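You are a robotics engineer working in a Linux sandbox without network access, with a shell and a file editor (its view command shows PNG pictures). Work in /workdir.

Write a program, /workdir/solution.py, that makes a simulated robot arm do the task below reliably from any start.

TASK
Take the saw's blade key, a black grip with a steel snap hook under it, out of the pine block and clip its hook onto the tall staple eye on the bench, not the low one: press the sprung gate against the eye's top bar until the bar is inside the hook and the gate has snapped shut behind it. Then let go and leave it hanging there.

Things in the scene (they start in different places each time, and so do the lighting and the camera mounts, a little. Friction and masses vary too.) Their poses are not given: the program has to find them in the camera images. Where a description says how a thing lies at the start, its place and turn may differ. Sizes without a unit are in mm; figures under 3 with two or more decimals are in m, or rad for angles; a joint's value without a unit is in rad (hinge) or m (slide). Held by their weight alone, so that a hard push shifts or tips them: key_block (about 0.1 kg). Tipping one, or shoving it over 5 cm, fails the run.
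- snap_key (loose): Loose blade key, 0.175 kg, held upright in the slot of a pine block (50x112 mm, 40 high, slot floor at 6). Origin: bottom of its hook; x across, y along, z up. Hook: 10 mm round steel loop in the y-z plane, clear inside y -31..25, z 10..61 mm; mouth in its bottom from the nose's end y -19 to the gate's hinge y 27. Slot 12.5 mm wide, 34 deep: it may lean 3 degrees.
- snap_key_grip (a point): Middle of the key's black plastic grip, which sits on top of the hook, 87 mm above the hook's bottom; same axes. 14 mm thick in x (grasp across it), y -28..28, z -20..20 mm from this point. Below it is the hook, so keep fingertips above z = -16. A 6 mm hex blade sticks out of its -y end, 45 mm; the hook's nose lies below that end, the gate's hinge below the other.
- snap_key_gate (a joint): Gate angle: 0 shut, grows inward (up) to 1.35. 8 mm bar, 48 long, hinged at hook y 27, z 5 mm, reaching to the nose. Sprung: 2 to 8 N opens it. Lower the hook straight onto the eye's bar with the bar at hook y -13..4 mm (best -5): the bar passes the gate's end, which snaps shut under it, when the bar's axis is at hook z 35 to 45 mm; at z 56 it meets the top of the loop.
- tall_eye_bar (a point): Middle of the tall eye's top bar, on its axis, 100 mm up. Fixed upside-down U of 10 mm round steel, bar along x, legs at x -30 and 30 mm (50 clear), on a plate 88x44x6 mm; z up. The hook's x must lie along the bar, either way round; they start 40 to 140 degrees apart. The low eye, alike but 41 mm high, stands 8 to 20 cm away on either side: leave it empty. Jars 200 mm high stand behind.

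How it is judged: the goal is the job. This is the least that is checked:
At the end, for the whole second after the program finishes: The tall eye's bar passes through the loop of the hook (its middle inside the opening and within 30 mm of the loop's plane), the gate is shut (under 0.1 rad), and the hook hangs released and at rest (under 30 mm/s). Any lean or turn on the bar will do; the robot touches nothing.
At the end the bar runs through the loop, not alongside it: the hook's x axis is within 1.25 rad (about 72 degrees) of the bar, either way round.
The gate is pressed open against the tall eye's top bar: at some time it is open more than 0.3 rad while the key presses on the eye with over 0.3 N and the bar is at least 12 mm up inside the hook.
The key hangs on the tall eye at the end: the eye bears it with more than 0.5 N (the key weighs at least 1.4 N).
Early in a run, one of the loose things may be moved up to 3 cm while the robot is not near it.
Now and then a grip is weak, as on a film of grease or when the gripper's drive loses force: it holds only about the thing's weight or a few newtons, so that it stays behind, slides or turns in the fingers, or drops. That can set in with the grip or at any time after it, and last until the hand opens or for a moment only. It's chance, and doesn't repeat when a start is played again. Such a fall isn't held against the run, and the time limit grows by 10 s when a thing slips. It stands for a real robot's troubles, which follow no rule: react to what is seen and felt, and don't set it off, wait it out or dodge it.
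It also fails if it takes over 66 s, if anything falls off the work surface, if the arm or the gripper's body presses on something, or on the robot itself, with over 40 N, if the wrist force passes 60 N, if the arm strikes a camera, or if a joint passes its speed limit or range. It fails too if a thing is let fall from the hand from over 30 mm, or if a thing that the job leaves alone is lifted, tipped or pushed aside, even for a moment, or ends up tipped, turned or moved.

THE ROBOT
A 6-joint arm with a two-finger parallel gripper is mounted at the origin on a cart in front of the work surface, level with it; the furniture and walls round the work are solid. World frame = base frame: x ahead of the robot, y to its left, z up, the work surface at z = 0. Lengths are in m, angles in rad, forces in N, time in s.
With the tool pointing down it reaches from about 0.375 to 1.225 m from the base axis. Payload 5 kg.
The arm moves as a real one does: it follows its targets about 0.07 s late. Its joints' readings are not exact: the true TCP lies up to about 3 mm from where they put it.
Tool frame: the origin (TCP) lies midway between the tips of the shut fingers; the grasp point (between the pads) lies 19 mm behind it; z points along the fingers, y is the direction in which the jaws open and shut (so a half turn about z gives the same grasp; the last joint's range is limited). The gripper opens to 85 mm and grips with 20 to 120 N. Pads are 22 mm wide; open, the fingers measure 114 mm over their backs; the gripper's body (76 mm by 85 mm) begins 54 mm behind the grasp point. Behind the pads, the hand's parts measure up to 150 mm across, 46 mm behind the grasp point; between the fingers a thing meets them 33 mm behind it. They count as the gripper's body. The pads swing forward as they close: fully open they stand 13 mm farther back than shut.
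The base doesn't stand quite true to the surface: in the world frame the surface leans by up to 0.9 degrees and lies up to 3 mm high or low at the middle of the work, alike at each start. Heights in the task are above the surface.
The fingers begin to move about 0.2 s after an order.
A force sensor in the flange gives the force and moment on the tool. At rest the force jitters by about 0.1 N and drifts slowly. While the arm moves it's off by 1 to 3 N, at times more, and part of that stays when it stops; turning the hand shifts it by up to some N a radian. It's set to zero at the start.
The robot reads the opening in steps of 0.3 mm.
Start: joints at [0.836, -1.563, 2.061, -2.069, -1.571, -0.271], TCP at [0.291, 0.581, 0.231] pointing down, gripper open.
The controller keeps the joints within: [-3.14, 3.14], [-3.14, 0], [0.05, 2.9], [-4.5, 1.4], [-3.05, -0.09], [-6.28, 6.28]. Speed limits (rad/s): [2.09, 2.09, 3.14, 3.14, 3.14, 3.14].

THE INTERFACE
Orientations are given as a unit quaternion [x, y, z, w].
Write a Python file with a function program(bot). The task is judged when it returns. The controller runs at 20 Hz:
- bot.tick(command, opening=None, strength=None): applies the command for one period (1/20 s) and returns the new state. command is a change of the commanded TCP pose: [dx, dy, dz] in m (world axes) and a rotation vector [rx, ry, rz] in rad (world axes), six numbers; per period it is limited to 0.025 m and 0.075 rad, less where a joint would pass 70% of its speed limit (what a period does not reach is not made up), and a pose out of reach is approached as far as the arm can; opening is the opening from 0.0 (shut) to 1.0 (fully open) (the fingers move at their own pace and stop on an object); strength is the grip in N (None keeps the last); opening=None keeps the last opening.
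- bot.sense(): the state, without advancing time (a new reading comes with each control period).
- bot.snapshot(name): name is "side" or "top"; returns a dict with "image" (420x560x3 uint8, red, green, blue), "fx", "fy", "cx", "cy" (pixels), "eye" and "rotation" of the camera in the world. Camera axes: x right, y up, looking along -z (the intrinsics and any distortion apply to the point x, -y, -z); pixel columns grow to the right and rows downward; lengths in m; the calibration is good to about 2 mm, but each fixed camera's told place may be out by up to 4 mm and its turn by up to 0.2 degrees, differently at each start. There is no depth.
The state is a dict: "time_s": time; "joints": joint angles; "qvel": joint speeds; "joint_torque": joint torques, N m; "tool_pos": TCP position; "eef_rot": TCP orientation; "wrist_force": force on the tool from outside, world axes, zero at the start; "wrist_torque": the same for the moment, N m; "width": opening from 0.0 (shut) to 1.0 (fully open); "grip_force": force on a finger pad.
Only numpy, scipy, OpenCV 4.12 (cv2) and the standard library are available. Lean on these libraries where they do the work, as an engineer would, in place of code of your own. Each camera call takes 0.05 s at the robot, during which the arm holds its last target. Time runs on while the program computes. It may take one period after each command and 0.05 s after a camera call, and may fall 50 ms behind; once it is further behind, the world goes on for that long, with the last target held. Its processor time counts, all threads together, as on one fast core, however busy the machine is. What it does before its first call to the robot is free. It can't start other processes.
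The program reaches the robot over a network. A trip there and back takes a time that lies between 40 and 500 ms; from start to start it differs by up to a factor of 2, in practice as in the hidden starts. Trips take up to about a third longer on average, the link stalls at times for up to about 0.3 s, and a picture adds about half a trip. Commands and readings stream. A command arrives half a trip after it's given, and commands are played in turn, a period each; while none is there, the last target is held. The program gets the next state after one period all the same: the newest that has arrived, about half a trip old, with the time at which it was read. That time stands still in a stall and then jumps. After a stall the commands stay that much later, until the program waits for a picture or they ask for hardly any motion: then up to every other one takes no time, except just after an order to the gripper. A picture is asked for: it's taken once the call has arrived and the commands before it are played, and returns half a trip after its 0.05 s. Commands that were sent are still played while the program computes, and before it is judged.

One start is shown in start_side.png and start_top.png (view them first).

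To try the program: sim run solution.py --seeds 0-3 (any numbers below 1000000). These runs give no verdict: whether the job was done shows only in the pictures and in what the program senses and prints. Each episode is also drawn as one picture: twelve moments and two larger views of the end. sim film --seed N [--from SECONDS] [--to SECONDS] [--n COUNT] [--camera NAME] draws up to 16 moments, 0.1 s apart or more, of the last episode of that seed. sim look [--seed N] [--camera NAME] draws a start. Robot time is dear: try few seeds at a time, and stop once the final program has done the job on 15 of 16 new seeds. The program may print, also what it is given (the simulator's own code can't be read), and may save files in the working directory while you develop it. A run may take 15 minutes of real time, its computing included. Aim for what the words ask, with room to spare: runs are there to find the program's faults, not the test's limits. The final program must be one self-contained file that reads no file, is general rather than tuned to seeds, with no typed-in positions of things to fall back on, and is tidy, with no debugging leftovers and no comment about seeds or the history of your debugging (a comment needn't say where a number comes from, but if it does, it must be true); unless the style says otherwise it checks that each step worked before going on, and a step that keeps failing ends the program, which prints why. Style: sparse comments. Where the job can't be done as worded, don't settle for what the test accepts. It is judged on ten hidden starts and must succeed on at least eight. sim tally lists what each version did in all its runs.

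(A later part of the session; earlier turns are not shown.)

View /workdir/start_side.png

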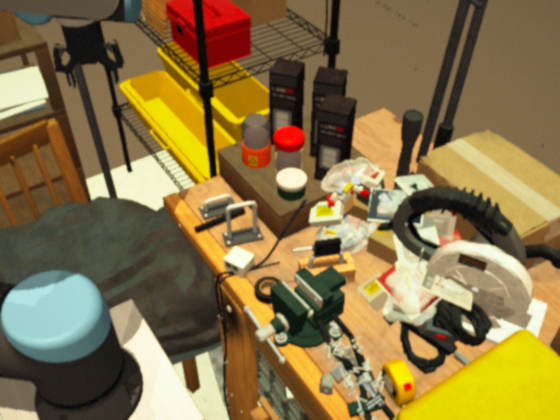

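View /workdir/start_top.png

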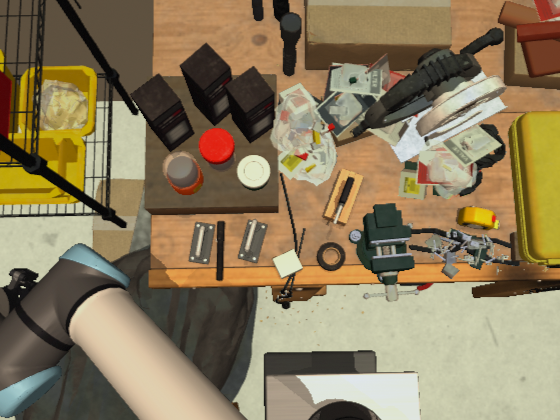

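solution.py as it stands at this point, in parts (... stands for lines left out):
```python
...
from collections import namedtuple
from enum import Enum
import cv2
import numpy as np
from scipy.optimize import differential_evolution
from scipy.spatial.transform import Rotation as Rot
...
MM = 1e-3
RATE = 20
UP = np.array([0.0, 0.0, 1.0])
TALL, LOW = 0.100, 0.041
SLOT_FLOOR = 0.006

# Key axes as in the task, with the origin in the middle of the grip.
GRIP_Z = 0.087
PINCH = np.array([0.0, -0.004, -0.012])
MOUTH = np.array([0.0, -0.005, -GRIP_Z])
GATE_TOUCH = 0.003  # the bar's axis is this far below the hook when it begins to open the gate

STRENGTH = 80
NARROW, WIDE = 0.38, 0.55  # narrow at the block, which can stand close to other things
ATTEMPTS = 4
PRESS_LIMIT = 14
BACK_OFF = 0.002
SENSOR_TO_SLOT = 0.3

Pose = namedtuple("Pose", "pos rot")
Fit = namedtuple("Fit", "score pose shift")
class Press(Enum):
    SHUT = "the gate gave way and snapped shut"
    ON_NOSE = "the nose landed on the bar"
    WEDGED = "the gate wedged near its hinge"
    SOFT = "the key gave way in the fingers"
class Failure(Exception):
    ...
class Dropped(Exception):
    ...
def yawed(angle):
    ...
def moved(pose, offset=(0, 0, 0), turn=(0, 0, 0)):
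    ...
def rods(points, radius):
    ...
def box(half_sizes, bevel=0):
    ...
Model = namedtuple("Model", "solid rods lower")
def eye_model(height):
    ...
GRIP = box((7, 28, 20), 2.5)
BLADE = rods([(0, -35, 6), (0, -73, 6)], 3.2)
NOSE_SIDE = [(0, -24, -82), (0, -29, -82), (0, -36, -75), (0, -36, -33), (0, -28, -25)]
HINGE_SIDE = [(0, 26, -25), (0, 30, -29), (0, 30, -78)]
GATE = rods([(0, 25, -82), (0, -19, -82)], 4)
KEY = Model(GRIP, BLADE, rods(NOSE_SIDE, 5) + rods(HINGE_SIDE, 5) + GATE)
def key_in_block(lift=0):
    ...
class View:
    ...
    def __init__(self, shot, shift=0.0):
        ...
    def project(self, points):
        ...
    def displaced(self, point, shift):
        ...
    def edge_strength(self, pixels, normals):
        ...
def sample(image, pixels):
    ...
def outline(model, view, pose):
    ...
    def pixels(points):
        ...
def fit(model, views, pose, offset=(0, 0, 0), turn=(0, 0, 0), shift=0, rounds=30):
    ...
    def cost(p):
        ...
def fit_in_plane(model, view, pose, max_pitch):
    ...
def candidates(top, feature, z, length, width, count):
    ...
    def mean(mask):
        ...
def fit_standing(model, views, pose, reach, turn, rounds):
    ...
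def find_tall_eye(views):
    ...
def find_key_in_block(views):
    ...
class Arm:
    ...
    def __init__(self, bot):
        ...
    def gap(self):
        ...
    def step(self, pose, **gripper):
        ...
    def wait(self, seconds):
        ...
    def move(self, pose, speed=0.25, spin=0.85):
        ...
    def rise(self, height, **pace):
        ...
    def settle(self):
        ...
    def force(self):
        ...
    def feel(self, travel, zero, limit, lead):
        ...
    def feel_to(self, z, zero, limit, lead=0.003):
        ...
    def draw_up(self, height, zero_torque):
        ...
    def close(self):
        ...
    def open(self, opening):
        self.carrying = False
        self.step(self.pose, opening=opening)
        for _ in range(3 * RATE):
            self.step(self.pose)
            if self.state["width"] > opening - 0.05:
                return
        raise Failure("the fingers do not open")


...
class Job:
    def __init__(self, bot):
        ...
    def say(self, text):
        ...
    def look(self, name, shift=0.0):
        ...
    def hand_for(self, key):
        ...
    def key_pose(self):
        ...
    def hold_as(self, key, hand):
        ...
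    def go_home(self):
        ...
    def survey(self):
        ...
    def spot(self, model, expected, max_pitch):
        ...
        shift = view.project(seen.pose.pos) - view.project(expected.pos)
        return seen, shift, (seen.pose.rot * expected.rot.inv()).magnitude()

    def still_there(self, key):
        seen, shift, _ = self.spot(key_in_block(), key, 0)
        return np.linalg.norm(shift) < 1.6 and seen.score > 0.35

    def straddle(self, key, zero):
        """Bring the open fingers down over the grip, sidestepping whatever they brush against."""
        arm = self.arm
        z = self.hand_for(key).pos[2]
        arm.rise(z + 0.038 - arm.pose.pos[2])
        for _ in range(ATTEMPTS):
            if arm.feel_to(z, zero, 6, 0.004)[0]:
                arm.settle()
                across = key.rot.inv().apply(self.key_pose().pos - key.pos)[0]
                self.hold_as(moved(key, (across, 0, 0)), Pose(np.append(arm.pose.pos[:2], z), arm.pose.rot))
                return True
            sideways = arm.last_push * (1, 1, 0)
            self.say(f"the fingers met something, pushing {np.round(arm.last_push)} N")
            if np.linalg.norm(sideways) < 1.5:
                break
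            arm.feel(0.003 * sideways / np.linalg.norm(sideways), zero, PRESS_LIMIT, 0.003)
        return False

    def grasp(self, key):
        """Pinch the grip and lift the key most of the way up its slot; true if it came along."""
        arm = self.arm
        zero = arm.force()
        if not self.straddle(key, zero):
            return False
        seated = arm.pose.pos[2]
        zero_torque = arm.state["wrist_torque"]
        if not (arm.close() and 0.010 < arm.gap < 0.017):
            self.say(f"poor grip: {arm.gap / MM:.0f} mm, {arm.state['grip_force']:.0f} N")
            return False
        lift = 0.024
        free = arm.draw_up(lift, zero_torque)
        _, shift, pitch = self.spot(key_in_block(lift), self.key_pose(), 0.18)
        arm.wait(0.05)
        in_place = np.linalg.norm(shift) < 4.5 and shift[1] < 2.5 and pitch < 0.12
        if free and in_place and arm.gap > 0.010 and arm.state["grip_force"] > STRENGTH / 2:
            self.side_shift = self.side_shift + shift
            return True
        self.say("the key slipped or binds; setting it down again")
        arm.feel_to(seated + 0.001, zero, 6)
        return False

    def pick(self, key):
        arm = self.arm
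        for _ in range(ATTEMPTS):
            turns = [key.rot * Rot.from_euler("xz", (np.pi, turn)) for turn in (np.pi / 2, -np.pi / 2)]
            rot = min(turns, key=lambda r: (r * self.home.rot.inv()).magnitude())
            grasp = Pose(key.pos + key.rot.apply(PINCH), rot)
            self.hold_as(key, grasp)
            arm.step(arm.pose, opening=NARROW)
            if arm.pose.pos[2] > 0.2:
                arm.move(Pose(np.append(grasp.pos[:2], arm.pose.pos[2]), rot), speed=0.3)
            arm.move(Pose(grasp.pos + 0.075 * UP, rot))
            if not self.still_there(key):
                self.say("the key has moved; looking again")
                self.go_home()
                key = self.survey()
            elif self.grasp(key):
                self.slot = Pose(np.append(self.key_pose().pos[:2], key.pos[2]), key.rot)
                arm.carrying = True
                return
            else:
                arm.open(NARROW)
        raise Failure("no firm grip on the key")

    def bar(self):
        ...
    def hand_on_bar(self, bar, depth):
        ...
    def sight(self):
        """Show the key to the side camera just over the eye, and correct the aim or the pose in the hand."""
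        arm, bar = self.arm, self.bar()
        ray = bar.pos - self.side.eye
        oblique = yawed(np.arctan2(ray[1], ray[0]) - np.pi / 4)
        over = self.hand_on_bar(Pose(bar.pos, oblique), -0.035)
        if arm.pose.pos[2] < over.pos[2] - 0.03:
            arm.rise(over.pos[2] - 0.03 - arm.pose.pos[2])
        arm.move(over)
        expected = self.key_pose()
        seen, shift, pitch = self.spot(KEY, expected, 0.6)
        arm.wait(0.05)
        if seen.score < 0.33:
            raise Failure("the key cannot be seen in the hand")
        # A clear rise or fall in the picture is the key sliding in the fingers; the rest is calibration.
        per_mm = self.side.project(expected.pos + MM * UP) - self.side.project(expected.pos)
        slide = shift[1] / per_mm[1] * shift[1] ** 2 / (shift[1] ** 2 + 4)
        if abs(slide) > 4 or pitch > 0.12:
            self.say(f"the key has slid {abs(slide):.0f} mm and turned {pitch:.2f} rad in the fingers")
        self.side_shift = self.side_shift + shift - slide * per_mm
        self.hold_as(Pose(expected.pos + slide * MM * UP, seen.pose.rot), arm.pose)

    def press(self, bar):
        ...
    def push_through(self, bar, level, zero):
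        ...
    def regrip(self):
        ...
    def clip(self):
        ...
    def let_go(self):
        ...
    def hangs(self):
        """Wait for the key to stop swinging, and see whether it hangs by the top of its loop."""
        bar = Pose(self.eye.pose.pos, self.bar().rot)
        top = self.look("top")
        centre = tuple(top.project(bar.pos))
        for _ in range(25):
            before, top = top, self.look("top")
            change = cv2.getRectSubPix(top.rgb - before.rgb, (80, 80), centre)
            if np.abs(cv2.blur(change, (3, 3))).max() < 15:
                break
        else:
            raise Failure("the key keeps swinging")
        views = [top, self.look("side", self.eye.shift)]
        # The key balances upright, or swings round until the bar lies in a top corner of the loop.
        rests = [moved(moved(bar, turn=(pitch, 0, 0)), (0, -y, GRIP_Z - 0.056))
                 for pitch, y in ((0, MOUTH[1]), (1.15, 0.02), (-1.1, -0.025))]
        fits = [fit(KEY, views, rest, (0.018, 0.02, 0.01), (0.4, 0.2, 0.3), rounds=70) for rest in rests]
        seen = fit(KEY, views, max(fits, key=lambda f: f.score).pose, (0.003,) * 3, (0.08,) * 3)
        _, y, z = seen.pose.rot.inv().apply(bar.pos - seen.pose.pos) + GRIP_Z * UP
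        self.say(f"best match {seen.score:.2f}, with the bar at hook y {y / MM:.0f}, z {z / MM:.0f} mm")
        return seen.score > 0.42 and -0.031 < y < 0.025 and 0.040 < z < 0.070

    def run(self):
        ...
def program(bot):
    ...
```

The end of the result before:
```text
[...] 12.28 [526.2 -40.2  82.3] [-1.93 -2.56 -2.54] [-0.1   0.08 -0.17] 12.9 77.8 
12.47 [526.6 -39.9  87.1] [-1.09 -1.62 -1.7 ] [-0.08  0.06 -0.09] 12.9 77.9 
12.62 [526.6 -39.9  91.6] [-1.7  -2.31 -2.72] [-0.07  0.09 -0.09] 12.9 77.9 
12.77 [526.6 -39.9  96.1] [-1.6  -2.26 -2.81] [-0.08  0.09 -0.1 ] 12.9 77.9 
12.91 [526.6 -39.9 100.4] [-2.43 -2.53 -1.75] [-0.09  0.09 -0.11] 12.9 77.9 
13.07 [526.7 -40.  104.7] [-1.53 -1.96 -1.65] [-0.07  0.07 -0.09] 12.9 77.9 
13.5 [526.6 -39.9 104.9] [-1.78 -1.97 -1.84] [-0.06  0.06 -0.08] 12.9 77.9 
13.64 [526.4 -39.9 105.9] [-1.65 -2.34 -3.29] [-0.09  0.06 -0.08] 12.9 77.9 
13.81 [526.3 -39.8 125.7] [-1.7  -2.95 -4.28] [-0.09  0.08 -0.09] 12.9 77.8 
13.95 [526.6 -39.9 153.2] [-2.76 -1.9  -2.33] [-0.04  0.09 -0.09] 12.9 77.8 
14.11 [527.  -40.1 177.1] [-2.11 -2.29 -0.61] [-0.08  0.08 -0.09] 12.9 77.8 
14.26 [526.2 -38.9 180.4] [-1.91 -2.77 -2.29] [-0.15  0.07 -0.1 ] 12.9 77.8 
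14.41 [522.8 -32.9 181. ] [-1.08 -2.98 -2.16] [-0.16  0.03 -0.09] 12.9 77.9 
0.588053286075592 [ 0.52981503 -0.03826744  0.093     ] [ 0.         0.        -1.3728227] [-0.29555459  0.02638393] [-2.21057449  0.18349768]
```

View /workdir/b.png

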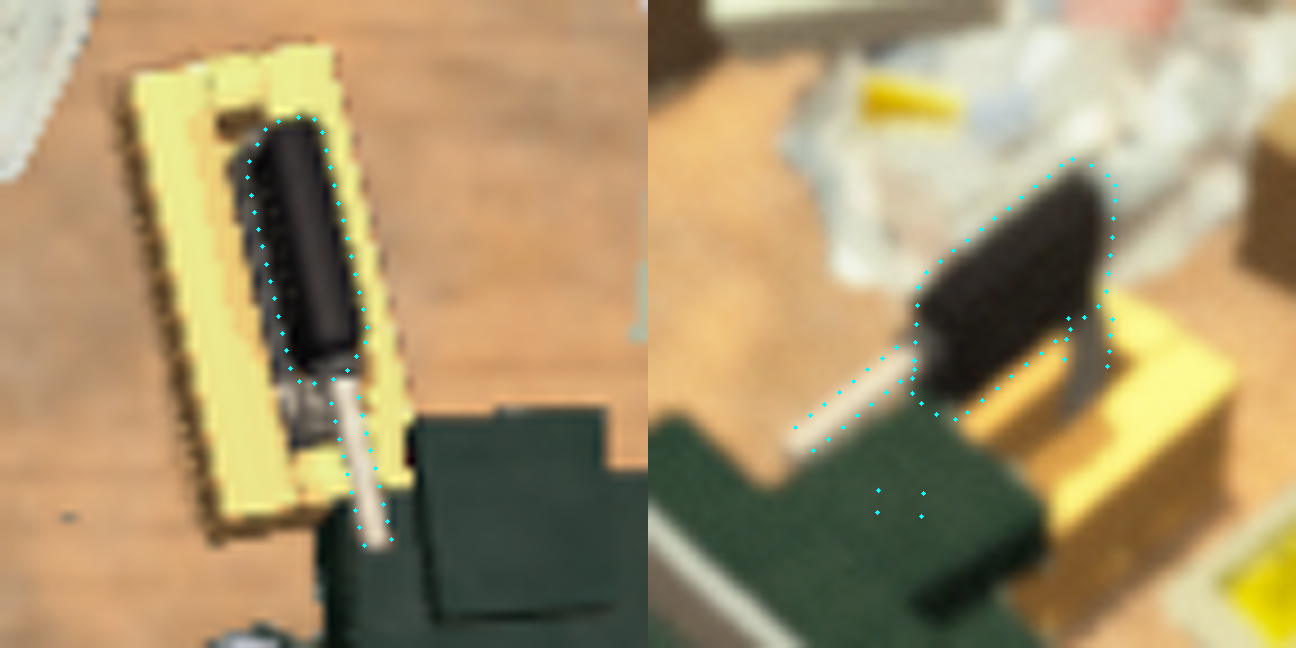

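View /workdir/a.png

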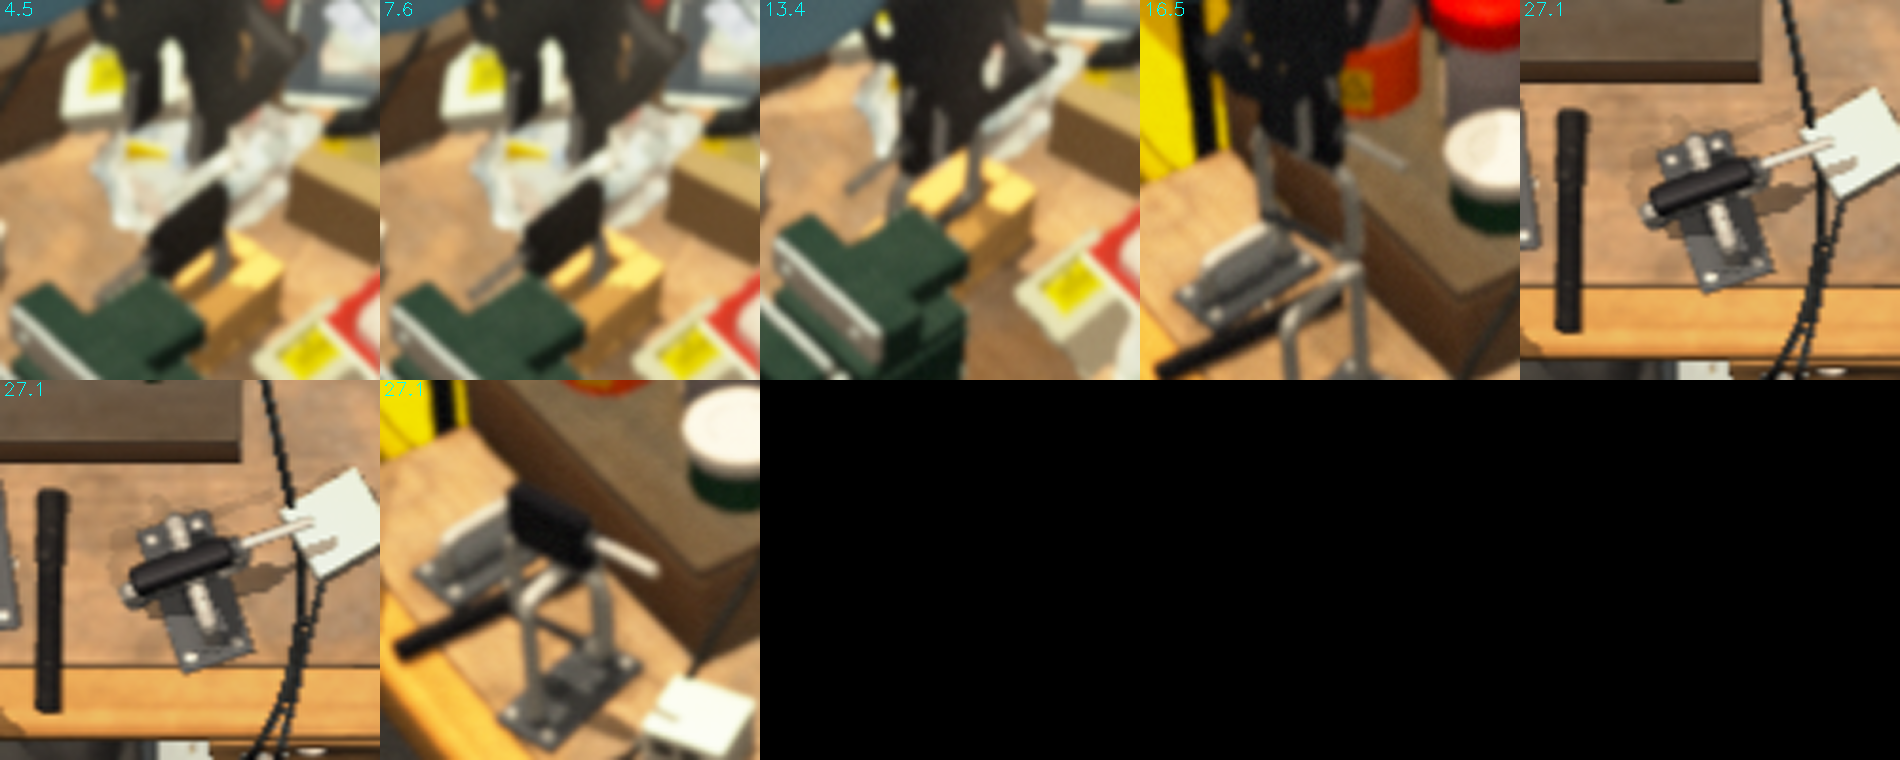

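```bash
cd /workdir; python3 - <<'E'
s=open('solution.py').read()
def rep(a,b):
    global s
    assert s.count(a)==1,a
    s=s.replace(a,b)
def between(a,b,new):
    global s
    i=s.index(a); j=s.index(b,i); s=s[:i]+new+s[j:]
rep("NARROW, WIDE = 0.38, 0.55  # narrow at the block, which can stand close to other things\n","NARROW, WIDE = 0.38, 0.58\n")
rep("MOUTH = np.array([0.0, -0.005,","MOUTH = np.array([0.0, -0.0035,")
rep('''self.state["width"] > opening - 0.05''','''abs(self.state["width"] - opening) < 0.05''')
rep("arm.step(arm.pose, opening=NARROW)","arm.step(arm.pose, opening=WIDE)")
between("    def straddle(","    def grasp(",'''    def descend(self, z, zero):
        """Lower the open fingers, sidestepping whatever they brush against."""
        arm = self.arm
        for _ in range(ATTEMPTS):
            if arm.feel_to(z, zero, 6, 0.004)[0]:
                return True
            sideways = arm.last_push * (1, 1, 0)
            self.say("the fingers met something on the way down")
            if np.linalg.norm(sideways) < 1:
                break
            arm.feel(0.003 * sideways / np.linalg.norm(sideways), zero, PRESS_LIMIT, 0.003)
        return False

    def straddle(self, key, zero):
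        """Pass the top of the grip with the fingers wide, then narrow them to clear things beside the block."""
        arm = self.arm
        z = self.hand_for(key).pos[2]
        arm.rise(z + 0.036 - arm.pose.pos[2])
        if not self.descend(z + 0.022, zero):
            return False
        arm.open(NARROW)
        if not self.descend(z, zero):
            return False
        arm.settle()
        across = key.rot.inv().apply(self.key_pose().pos - key.pos)[0]
        self.hold_as(moved(key, (across, 0, 0)), Pose(np.append(arm.pose.pos[:2], z), arm.pose.rot))
        return True

''')
rep('''        _, shift, pitch = self.spot(key_in_block(lift), self.key_pose(), 0.18)
''','''        _, shift, _ = self.spot(key_in_block(lift), self.key_pose(), 0.12)
''')
rep("in_place = np.linalg.norm(shift) < 4.5 and shift[1] < 2.5 and pitch < 0.12","in_place = np.linalg.norm(shift) < 7 and shift[1] < 2.5")
rep('''            arm.step(arm.pose, opening=WIDE)
            if arm.pose.pos[2] > 0.2:''','''            if arm.pose.pos[2] > 0.2:
                arm.step(arm.pose, opening=WIDE)''')
rep('''            arm.move(Pose(grasp.pos + 0.075 * UP, rot))
''','''            arm.move(Pose(grasp.pos + 0.075 * UP, rot))
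            arm.open(WIDE)
''')
rep("seen.score > 0.42 and -0.031 < y < 0.025 and 0.040 < z < 0.070","seen.score > 0.40 and abs(y) < 0.035 and z > 0.040")
rep('''        for _ in range(ATTEMPTS):
            turns''','''        for _ in range(ATTEMPTS + 1):
            turns''')
open('solution.py','w').write(s)
E
cat > dbg.py <<'E'

_sp=Job.spot
def spot(self,m,e,p):
    r=_sp(self,m,e,p); self.say('spot %.2f %s %.2f'%(r[0].score,r[1].round(1),r[2])); return r
Job.spot=spot
E
cat solution.py dbg.py rec_tail.py > dev.py; sim run dev.py --seeds 103,33,106,12 | grep -v -e drawn -e printed; sim tally | tail -2
```

```text
seed 103: ran (27.68 s, 0.99 s of it while the program computed)
  peaks (forces smoothed over 0.04 s; joint_speed as a share of its limit): {'wrist_N': 5.82, 'joint_speed': 0.55}
      4.3 s: spot 0.51 [-0.5  0.9] 0.04
     10.7 s: spot 0.42 [-4.2 -1.9] 0.01
     13.8 s: spot 0.39 [-1.1 -0.4] 0.02
     21.1 s: pressed 50 mm: the gate gave way and snapped shut
     25.2 s: best match 0.51, with the bar at hook y -3, z 55 mm
     25.2 s: the key hangs on the tall eye
    logs/r901415b.pkl
seed 33: ran (28.61 s, 0.88 s of it while the program computed)
  peaks (forces smoothed over 0.04 s; joint_speed as a share of its limit): {'wrist_N': 6.52, 'joint_speed': 0.49}
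      4.2 s: spot 0.53 [-0.1  0. ] 0.01
     10.6 s: spot 0.48 [-0.2 -0.5] 0.03
     14.6 s: spot 0.55 [-2.2  0.2] 0.03
     22.2 s: pressed 50 mm: the gate gave way and snapped shut
     26.0 s: best match 0.52, with the bar at hook y -6, z 57 mm
     26.0 s: the key hangs on the tall eye
    logs/r106368bbb.pkl
seed 106: ran (27.77 s, 0.96 s of it while the program computed)
  peaks (forces smoothed over 0.04 s; joint_speed as a share of its limit): {'wrist_N': 9.23, 'joint_speed': 0.47}
      4.4 s: spot 0.50 [-0.1  0.2] 0.02
     10.4 s: spot 0.44 [-0.1  0.6] 0.03
     14.1 s: spot 0.57 [-3.1  0.7] 0.02
     21.7 s: pressed 50 mm: the gate gave way and snapped shut
     25.4 s: best match 0.53, with the bar at hook y -3, z 57 mm
     25.4 s: the key hangs on the tall eye
    logs/r207005.pkl
seed 12: ran (26.27 s, 0.95 s of it while the program computed)
  peaks (forces smoothed over 0.04 s; joint_speed as a share of its limit): {'wrist_N': 8.16, 'joint_speed': 0.47}
      4.1 s: spot 0.61 [0.  0.4] 0.02
     10.2 s: spot 0.47 [-1.2 -1.7] 0.04
     13.5 s: spot 0.61 [-2.2  1.6] 0.01
     20.4 s: pressed 50 mm: the gate gave way and snapped shut
     24.0 s: best match 0.60, with the bar at hook y -6, z 57 mm
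     24.0 s: the key hangs on the tall eye
    logs/r143004bb.pkl
4 run
version 24, dev.py: 4 runs, on seeds 12,33,103,106; peak wrist force 9 N, highest fall 3 mm, largest shift of a thing to be left alone 9 mm
The program as it stands hasn't run.
```

```bash
cd /workdir; python3 - <<'E'
s=open('solution.py').read()
a='''            raise Failure("the key cannot be seen in the hand")
'''
assert a in s
s=s.replace(a,'''            self.say("the key is not clearly seen in the hand; keeping the earlier aim")
            return
''')
open('solution.py','w').write(s)
E
sim run solution.py --seeds 200-207 | grep -v -e drawn -e printed; sim tally | tail -1
```

```text
seed 200: ran (28.96 s, 1.03 s of it while the program computed)
  peaks (forces smoothed over 0.04 s; joint_speed as a share of its limit): {'wrist_N': 6.3, 'joint_speed': 0.52}
     22.5 s: pressed 50 mm: the gate gave way and snapped shut
     26.4 s: best match 0.57, with the bar at hook y -5, z 57 mm
     26.4 s: the key hangs on the tall eye
seed 201: ran (25.91 s, 0.89 s of it while the program computed)
  peaks (forces smoothed over 0.04 s; joint_speed as a share of its limit): {'wrist_N': 6.05, 'joint_speed': 0.47}
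     19.6 s: pressed 50 mm: the gate gave way and snapped shut
     23.7 s: best match 0.50, with the bar at hook y -2, z 55 mm
     23.7 s: the key hangs on the tall eye
seed 202: ran (25.17 s, 0.97 s of it while the program computed)
  peaks (forces smoothed over 0.04 s; joint_speed as a share of its limit): {'wrist_N': 5.89, 'joint_speed': 0.51}
     19.1 s: pressed 50 mm: the gate gave way and snapped shut
     22.8 s: best match 0.54, with the bar at hook y -4, z 56 mm
     22.8 s: the key hangs on the tall eye
seed 203: ran (28.08 s, 0.94 s of it while the program computed)
  peaks (forces smoothed over 0.04 s; joint_speed as a share of its limit): {'wrist_N': 5.96, 'joint_speed': 0.46}
     21.5 s: pressed 50 mm: the gate gave way and snapped shut
     25.7 s: best match 0.49, with the bar at hook y -1, z 58 mm
     25.7 s: the key hangs on the tall eye
seed 204: ran (29.06 s, 1.13 s of it while the program computed)
  peaks (forces smoothed over 0.04 s; joint_speed as a share of its limit): {'wrist_N': 3.42, 'joint_speed': 0.47}
     21.4 s: pressed 50 mm: the gate gave way and snapped shut
     25.4 s: best match 0.44, with the bar at hook y -26, z 53 mm
     25.4 s: the key hangs on the tall eye
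seed 205: ran (26.78 s, 0.83 s of it while the program computed)
  peaks (forces smoothed over 0.04 s; joint_speed as a share of its limit): {'wrist_N': 6.57, 'joint_speed': 0.48}
     20.2 s: pressed 50 mm: the gate gave way and snapped shut
     24.4 s: best match 0.55, with the bar at hook y -3, z 55 mm
     24.4 s: the key hangs on the tall eye
seed 206: ran (28.65 s, 0.79 s of it while the program computed)
  peaks (forces smoothed over 0.04 s; joint_speed as a share of its limit): {'wrist_N': 6.15, 'joint_speed': 0.47}
     14.6 s: the key has slid 4 mm and turned 0.03 rad in the fingers
     22.3 s: pressed 50 mm: the gate gave way and snapped shut
     26.1 s: best match 0.49, with the bar at hook y -7, z 57 mm
     26.1 s: the key hangs on the tall eye
seed 207: ran (27.19 s, 1.01 s of it while the program computed)
  peaks (forces smoothed over 0.04 s; joint_speed as a share of its limit): {'wrist_N': 5.87, 'joint_speed': 0.47}
     20.6 s: pressed 50 mm: the gate gave way and snapped shut
     24.6 s: best match 0.50, with the bar at hook y -4, z 58 mm
     24.6 s: the key hangs on the tall eye
8 run
version 25, solution.py as it stands: 8 runs, on seeds 200-207; peak wrist force 7 N, highest fall 3 mm, largest shift of a thing to be left alone 3 mm
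```

```bash
cd /workdir; sim run solution.py --seeds 208-215 | grep -v -e drawn -e printed; sim tally | tail -1; python3 - <<'E'
import cv2,glob,numpy as np
ims=[]
for s in range(200,216):
    i=cv2.imread(glob.glob(f'pics/film_*_{s}.png')[0])[675:]
    m=cv2.resize(np.hstack([i[150:320,140:440],i[130:300,770:970]]),None,fx=1.3,fy=1.3,interpolation=cv2.INTER_CUBIC); cv2.putText(m,str(s),(3,15),0,.6,(0,255,255),2); ims.append(m)
ims+=[ims[0]*0]*2
cv2.imwrite('a.png',np.vstack([np.hstack(ims[i:i+3]) for i in range(0,18,3)]))
E
```

View /workdir/a.png

```text
seed 208: ran (25.9 s, 1.02 s of it while the program computed)
  peaks (forces smoothed over 0.04 s; joint_speed as a share of its limit): {'wrist_N': 5.78, 'joint_speed': 0.49}
     20.0 s: pressed 50 mm: the gate gave way and snapped shut
     23.6 s: best match 0.54, with the bar at hook y -6, z 57 mm
     23.6 s: the key hangs on the tall eye
seed 209: ran (29.66 s, 0.91 s of it while the program computed)
  peaks (forces smoothed over 0.04 s; joint_speed as a share of its limit): {'wrist_N': 5.82, 'joint_speed': 0.49}
     22.7 s: pressed 50 mm: the gate gave way and snapped shut
     26.9 s: best match 0.49, with the bar at hook y -4, z 56 mm
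     26.9 s: the key hangs on the tall eye
seed 210: ran (28.32 s, 0.89 s of it while the program computed)
  peaks (forces smoothed over 0.04 s; joint_speed as a share of its limit): {'wrist_N': 5.44, 'joint_speed': 0.48}
     21.9 s: pressed 50 mm: the gate gave way and snapped shut
     25.8 s: best match 0.55, with the bar at hook y -3, z 57 mm
     25.8 s: the key hangs on the tall eye
seed 211: ran (28.98 s, 1.03 s of it while the program computed)
  peaks (forces smoothed over 0.04 s; joint_speed as a share of its limit): {'wrist_N': 5.84, 'joint_speed': 0.47}
     22.5 s: pressed 50 mm: the gate gave way and snapped shut
     26.6 s: best match 0.49, with the bar at hook y -3, z 55 mm
     26.6 s: the key hangs on the tall eye
seed 212: ran (25.84 s, 1.11 s of it while the program computed)
  peaks (forces smoothed over 0.04 s; joint_speed as a share of its limit): {'wrist_N': 7.55, 'joint_speed': 0.48}
     19.9 s: pressed 50 mm: the gate gave way and snapped shut
     23.6 s: best match 0.43, with the bar at hook y -8, z 57 mm
     23.6 s: the key hangs on the tall eye
seed 213: ran (26.04 s, 1.37 s of it while the program computed)
  peaks (forces smoothed over 0.04 s; joint_speed as a share of its limit): {'wrist_N': 6.43, 'joint_speed': 0.47}
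     20.1 s: pressed 50 mm: the gate gave way and snapped shut
     23.7 s: best match 0.53, with the bar at hook y -7, z 57 mm
     23.7 s: the key hangs on the tall eye
seed 214: ran (25.95 s, 1.09 s of it while the program computed)
  peaks (forces smoothed over 0.04 s; joint_speed as a share of its limit): {'wrist_N': 5.99, 'joint_speed': 0.61}
     19.9 s: pressed 50 mm: the gate gave way and snapped shut
     23.6 s: best match 0.53, with the bar at hook y -5, z 56 mm
     23.6 s: the key hangs on the tall eye
seed 215: ran (26.83 s, 1.33 s of it while the program computed)
  peaks (forces smoothed over 0.04 s; joint_speed as a share of its limit): {'wrist_N': 6.77, 'joint_speed': 0.55}
     20.4 s: pressed 50 mm: the gate gave way and snapped shut
     24.5 s: best match 0.50, with the bar at hook y -4, z 55 mm
     24.5 s: the key hangs on the tall eye
8 run
version 25, solution.py as it stands: 16 runs, on seeds 200-215; peak wrist force 8 N, highest fall 3 mm, largest shift of a thing to be left alone 7 mm
```

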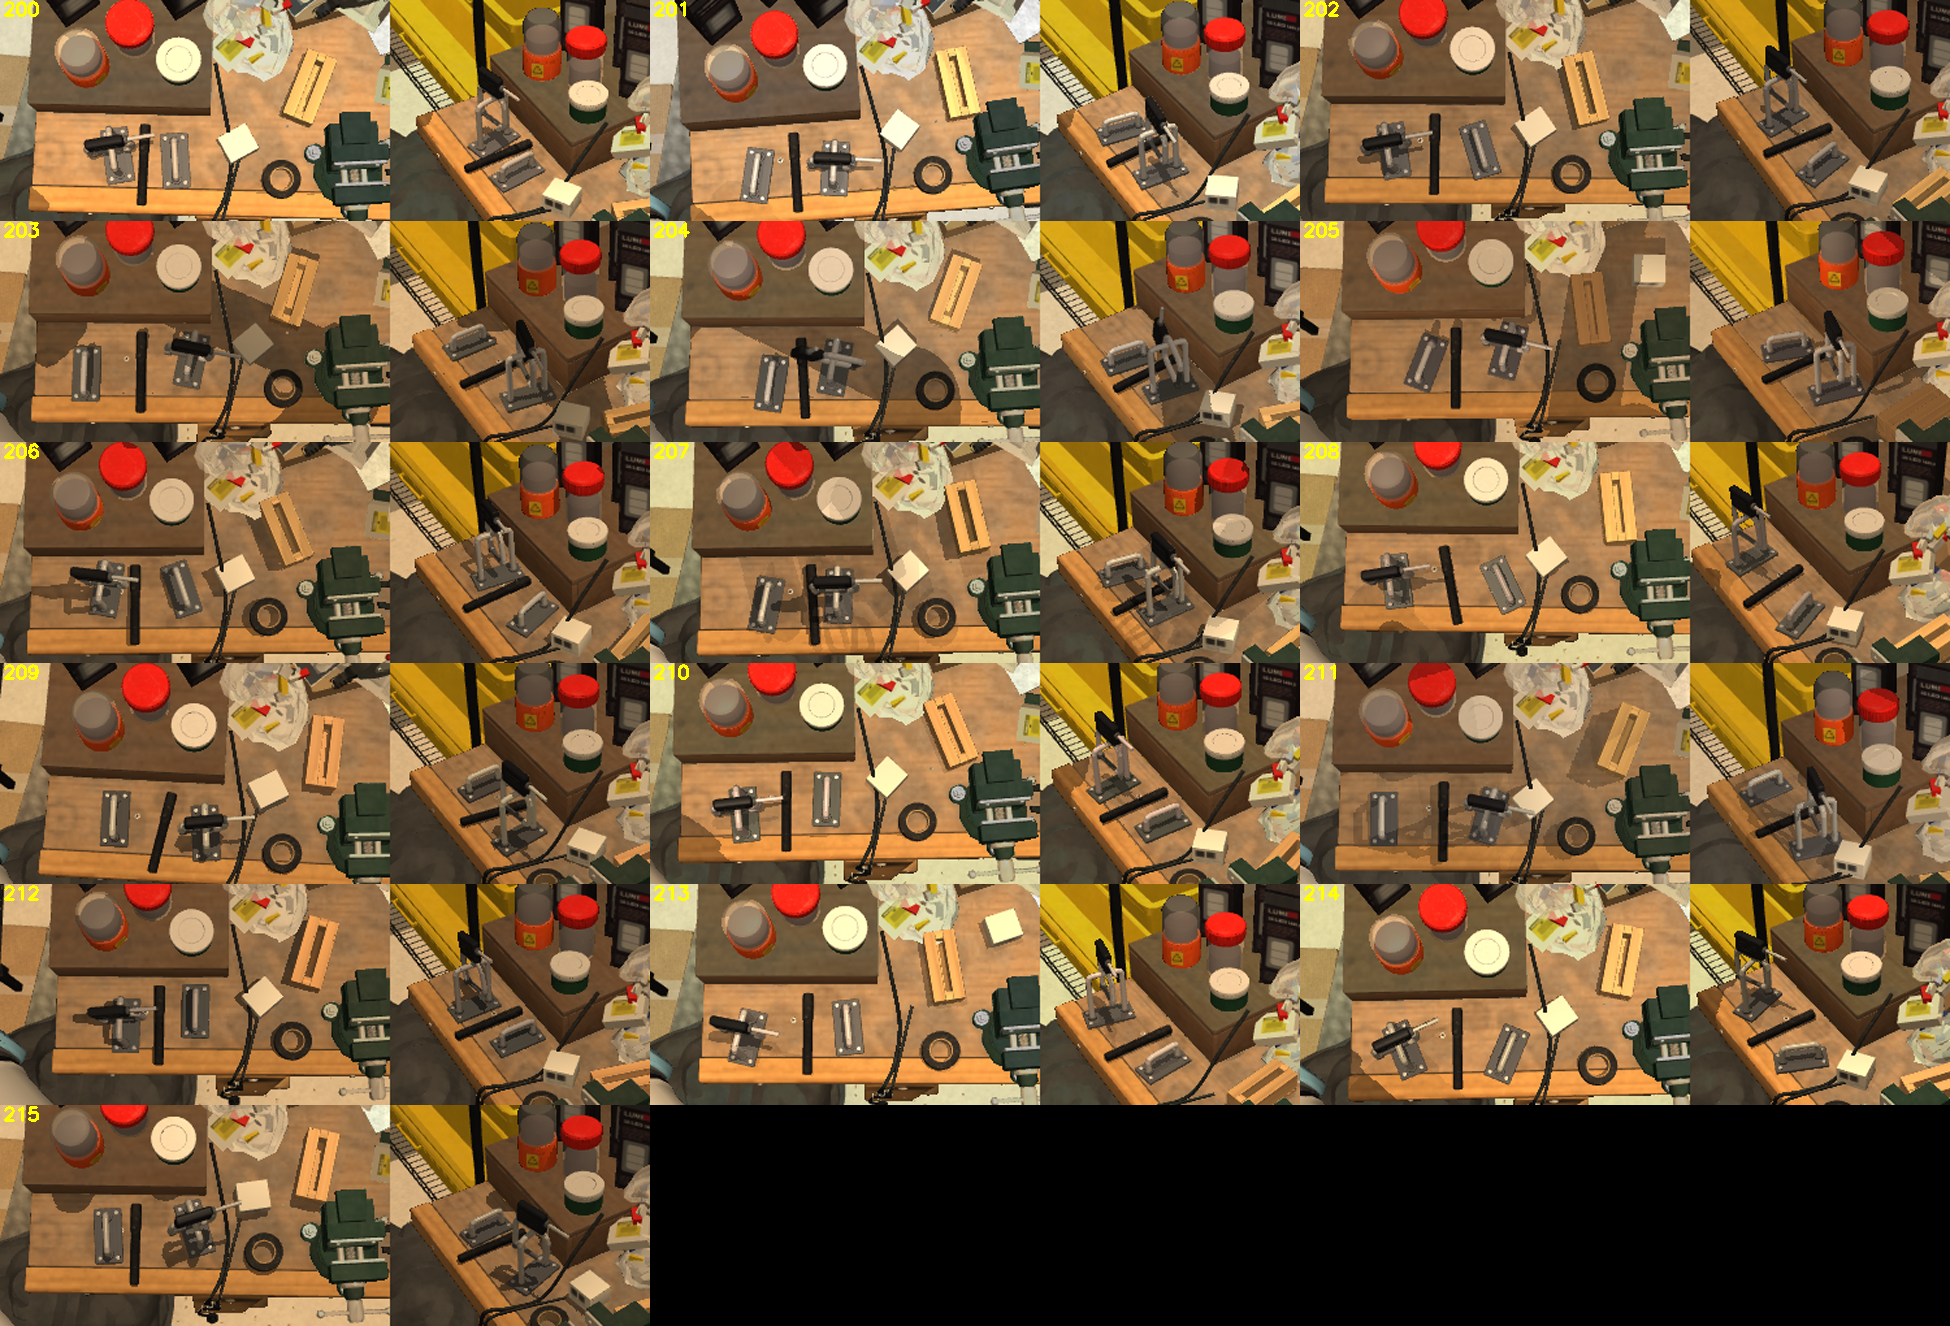

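```bash
cd /workdir; python3 - <<'E'
import cv2,glob,numpy as np
i=cv2.imread(glob.glob('pics/film_*_204.png')[0])[675:]
cv2.imwrite('a.png',cv2.resize(np.hstack([i[200:320,215:335],i[180:300,820:940]]),None,fx=6,fy=6,interpolation=cv2.INTER_CUBIC))
E
grep -n "#" solution.py; awk 'length>120' solution.py; grep -nE "open\(.*['\"]|pickle|seed" solution.py; sim tally | tail -1
```

View /workdir/a.png

```text
18:# Key axes as in the task, with the origin in the middle of the grip.
22:GATE_TOUCH = 0.003  # the bar's axis is this far below the hook when it begins to open the gate
59:# ---------------------------------------------------------------- shapes
70:# `lower` rods lie under the other parts and are left out of views from above.
94:# ---------------------------------------------------------------- vision
241:# ---------------------------------------------------------------- motion
356:# ---------------------------------------------------------------- the job
363:        self.side = None  # the side view as calibrated
364:        self.side_shift = np.zeros(2)  # its pixel error against the robot's frame
366:        self.slot = None  # the key's pose when seated in the block
367:        self.held = None  # the key's pose in the tool frame
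516:        # A clear rise or fall in the picture is the key sliding in the fingers; the rest is calibration.
552:        # Past 50 mm is for a key that has slid up in the fingers, whose tips must stay above the bar.
562:        # No room to go deeper: the bar also clears the gate's end if it is brought over the nose.
614:        # The key balances upright, or swings round until the bar lies in a top corner of the loop.
version 25, solution.py as it stands: 16 runs, on seeds 200-215; peak wrist force 8 N, highest fall 3 mm, largest shift of a thing to be left alone 7 mm
```

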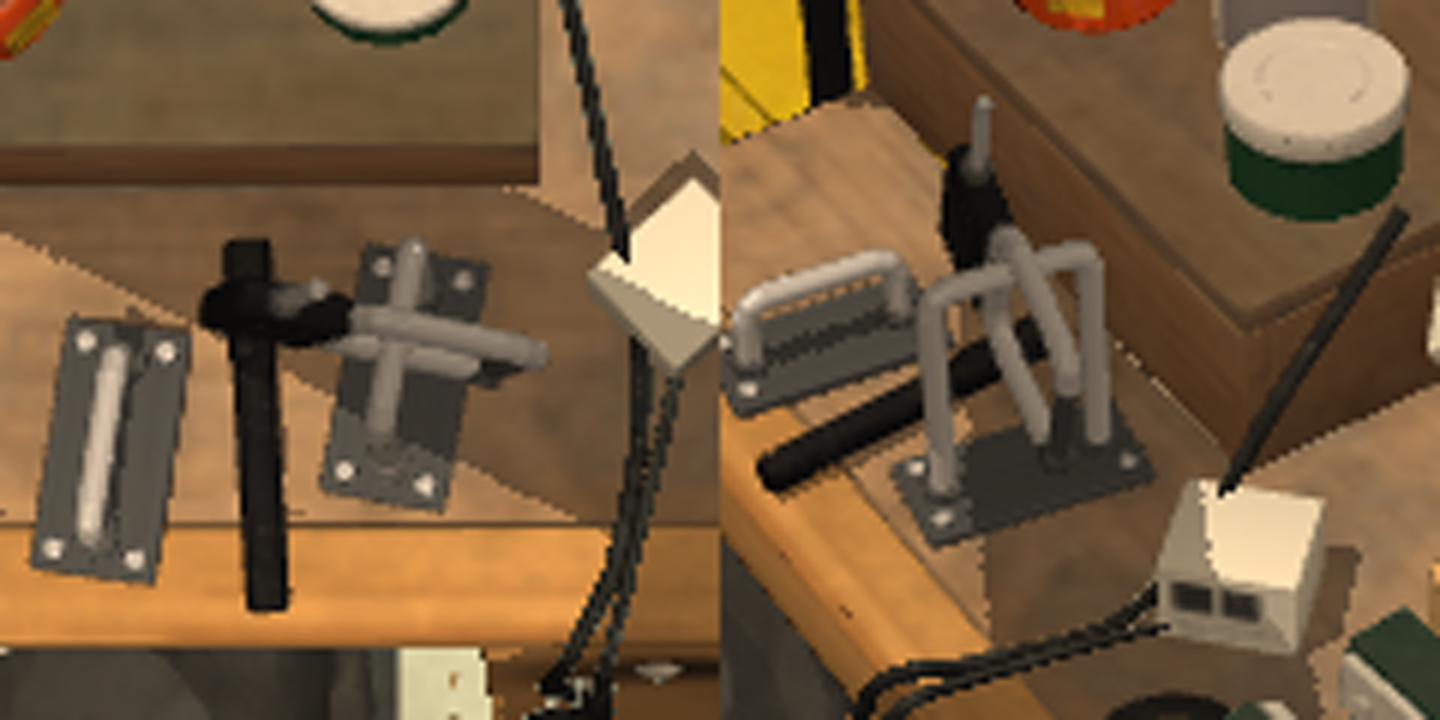

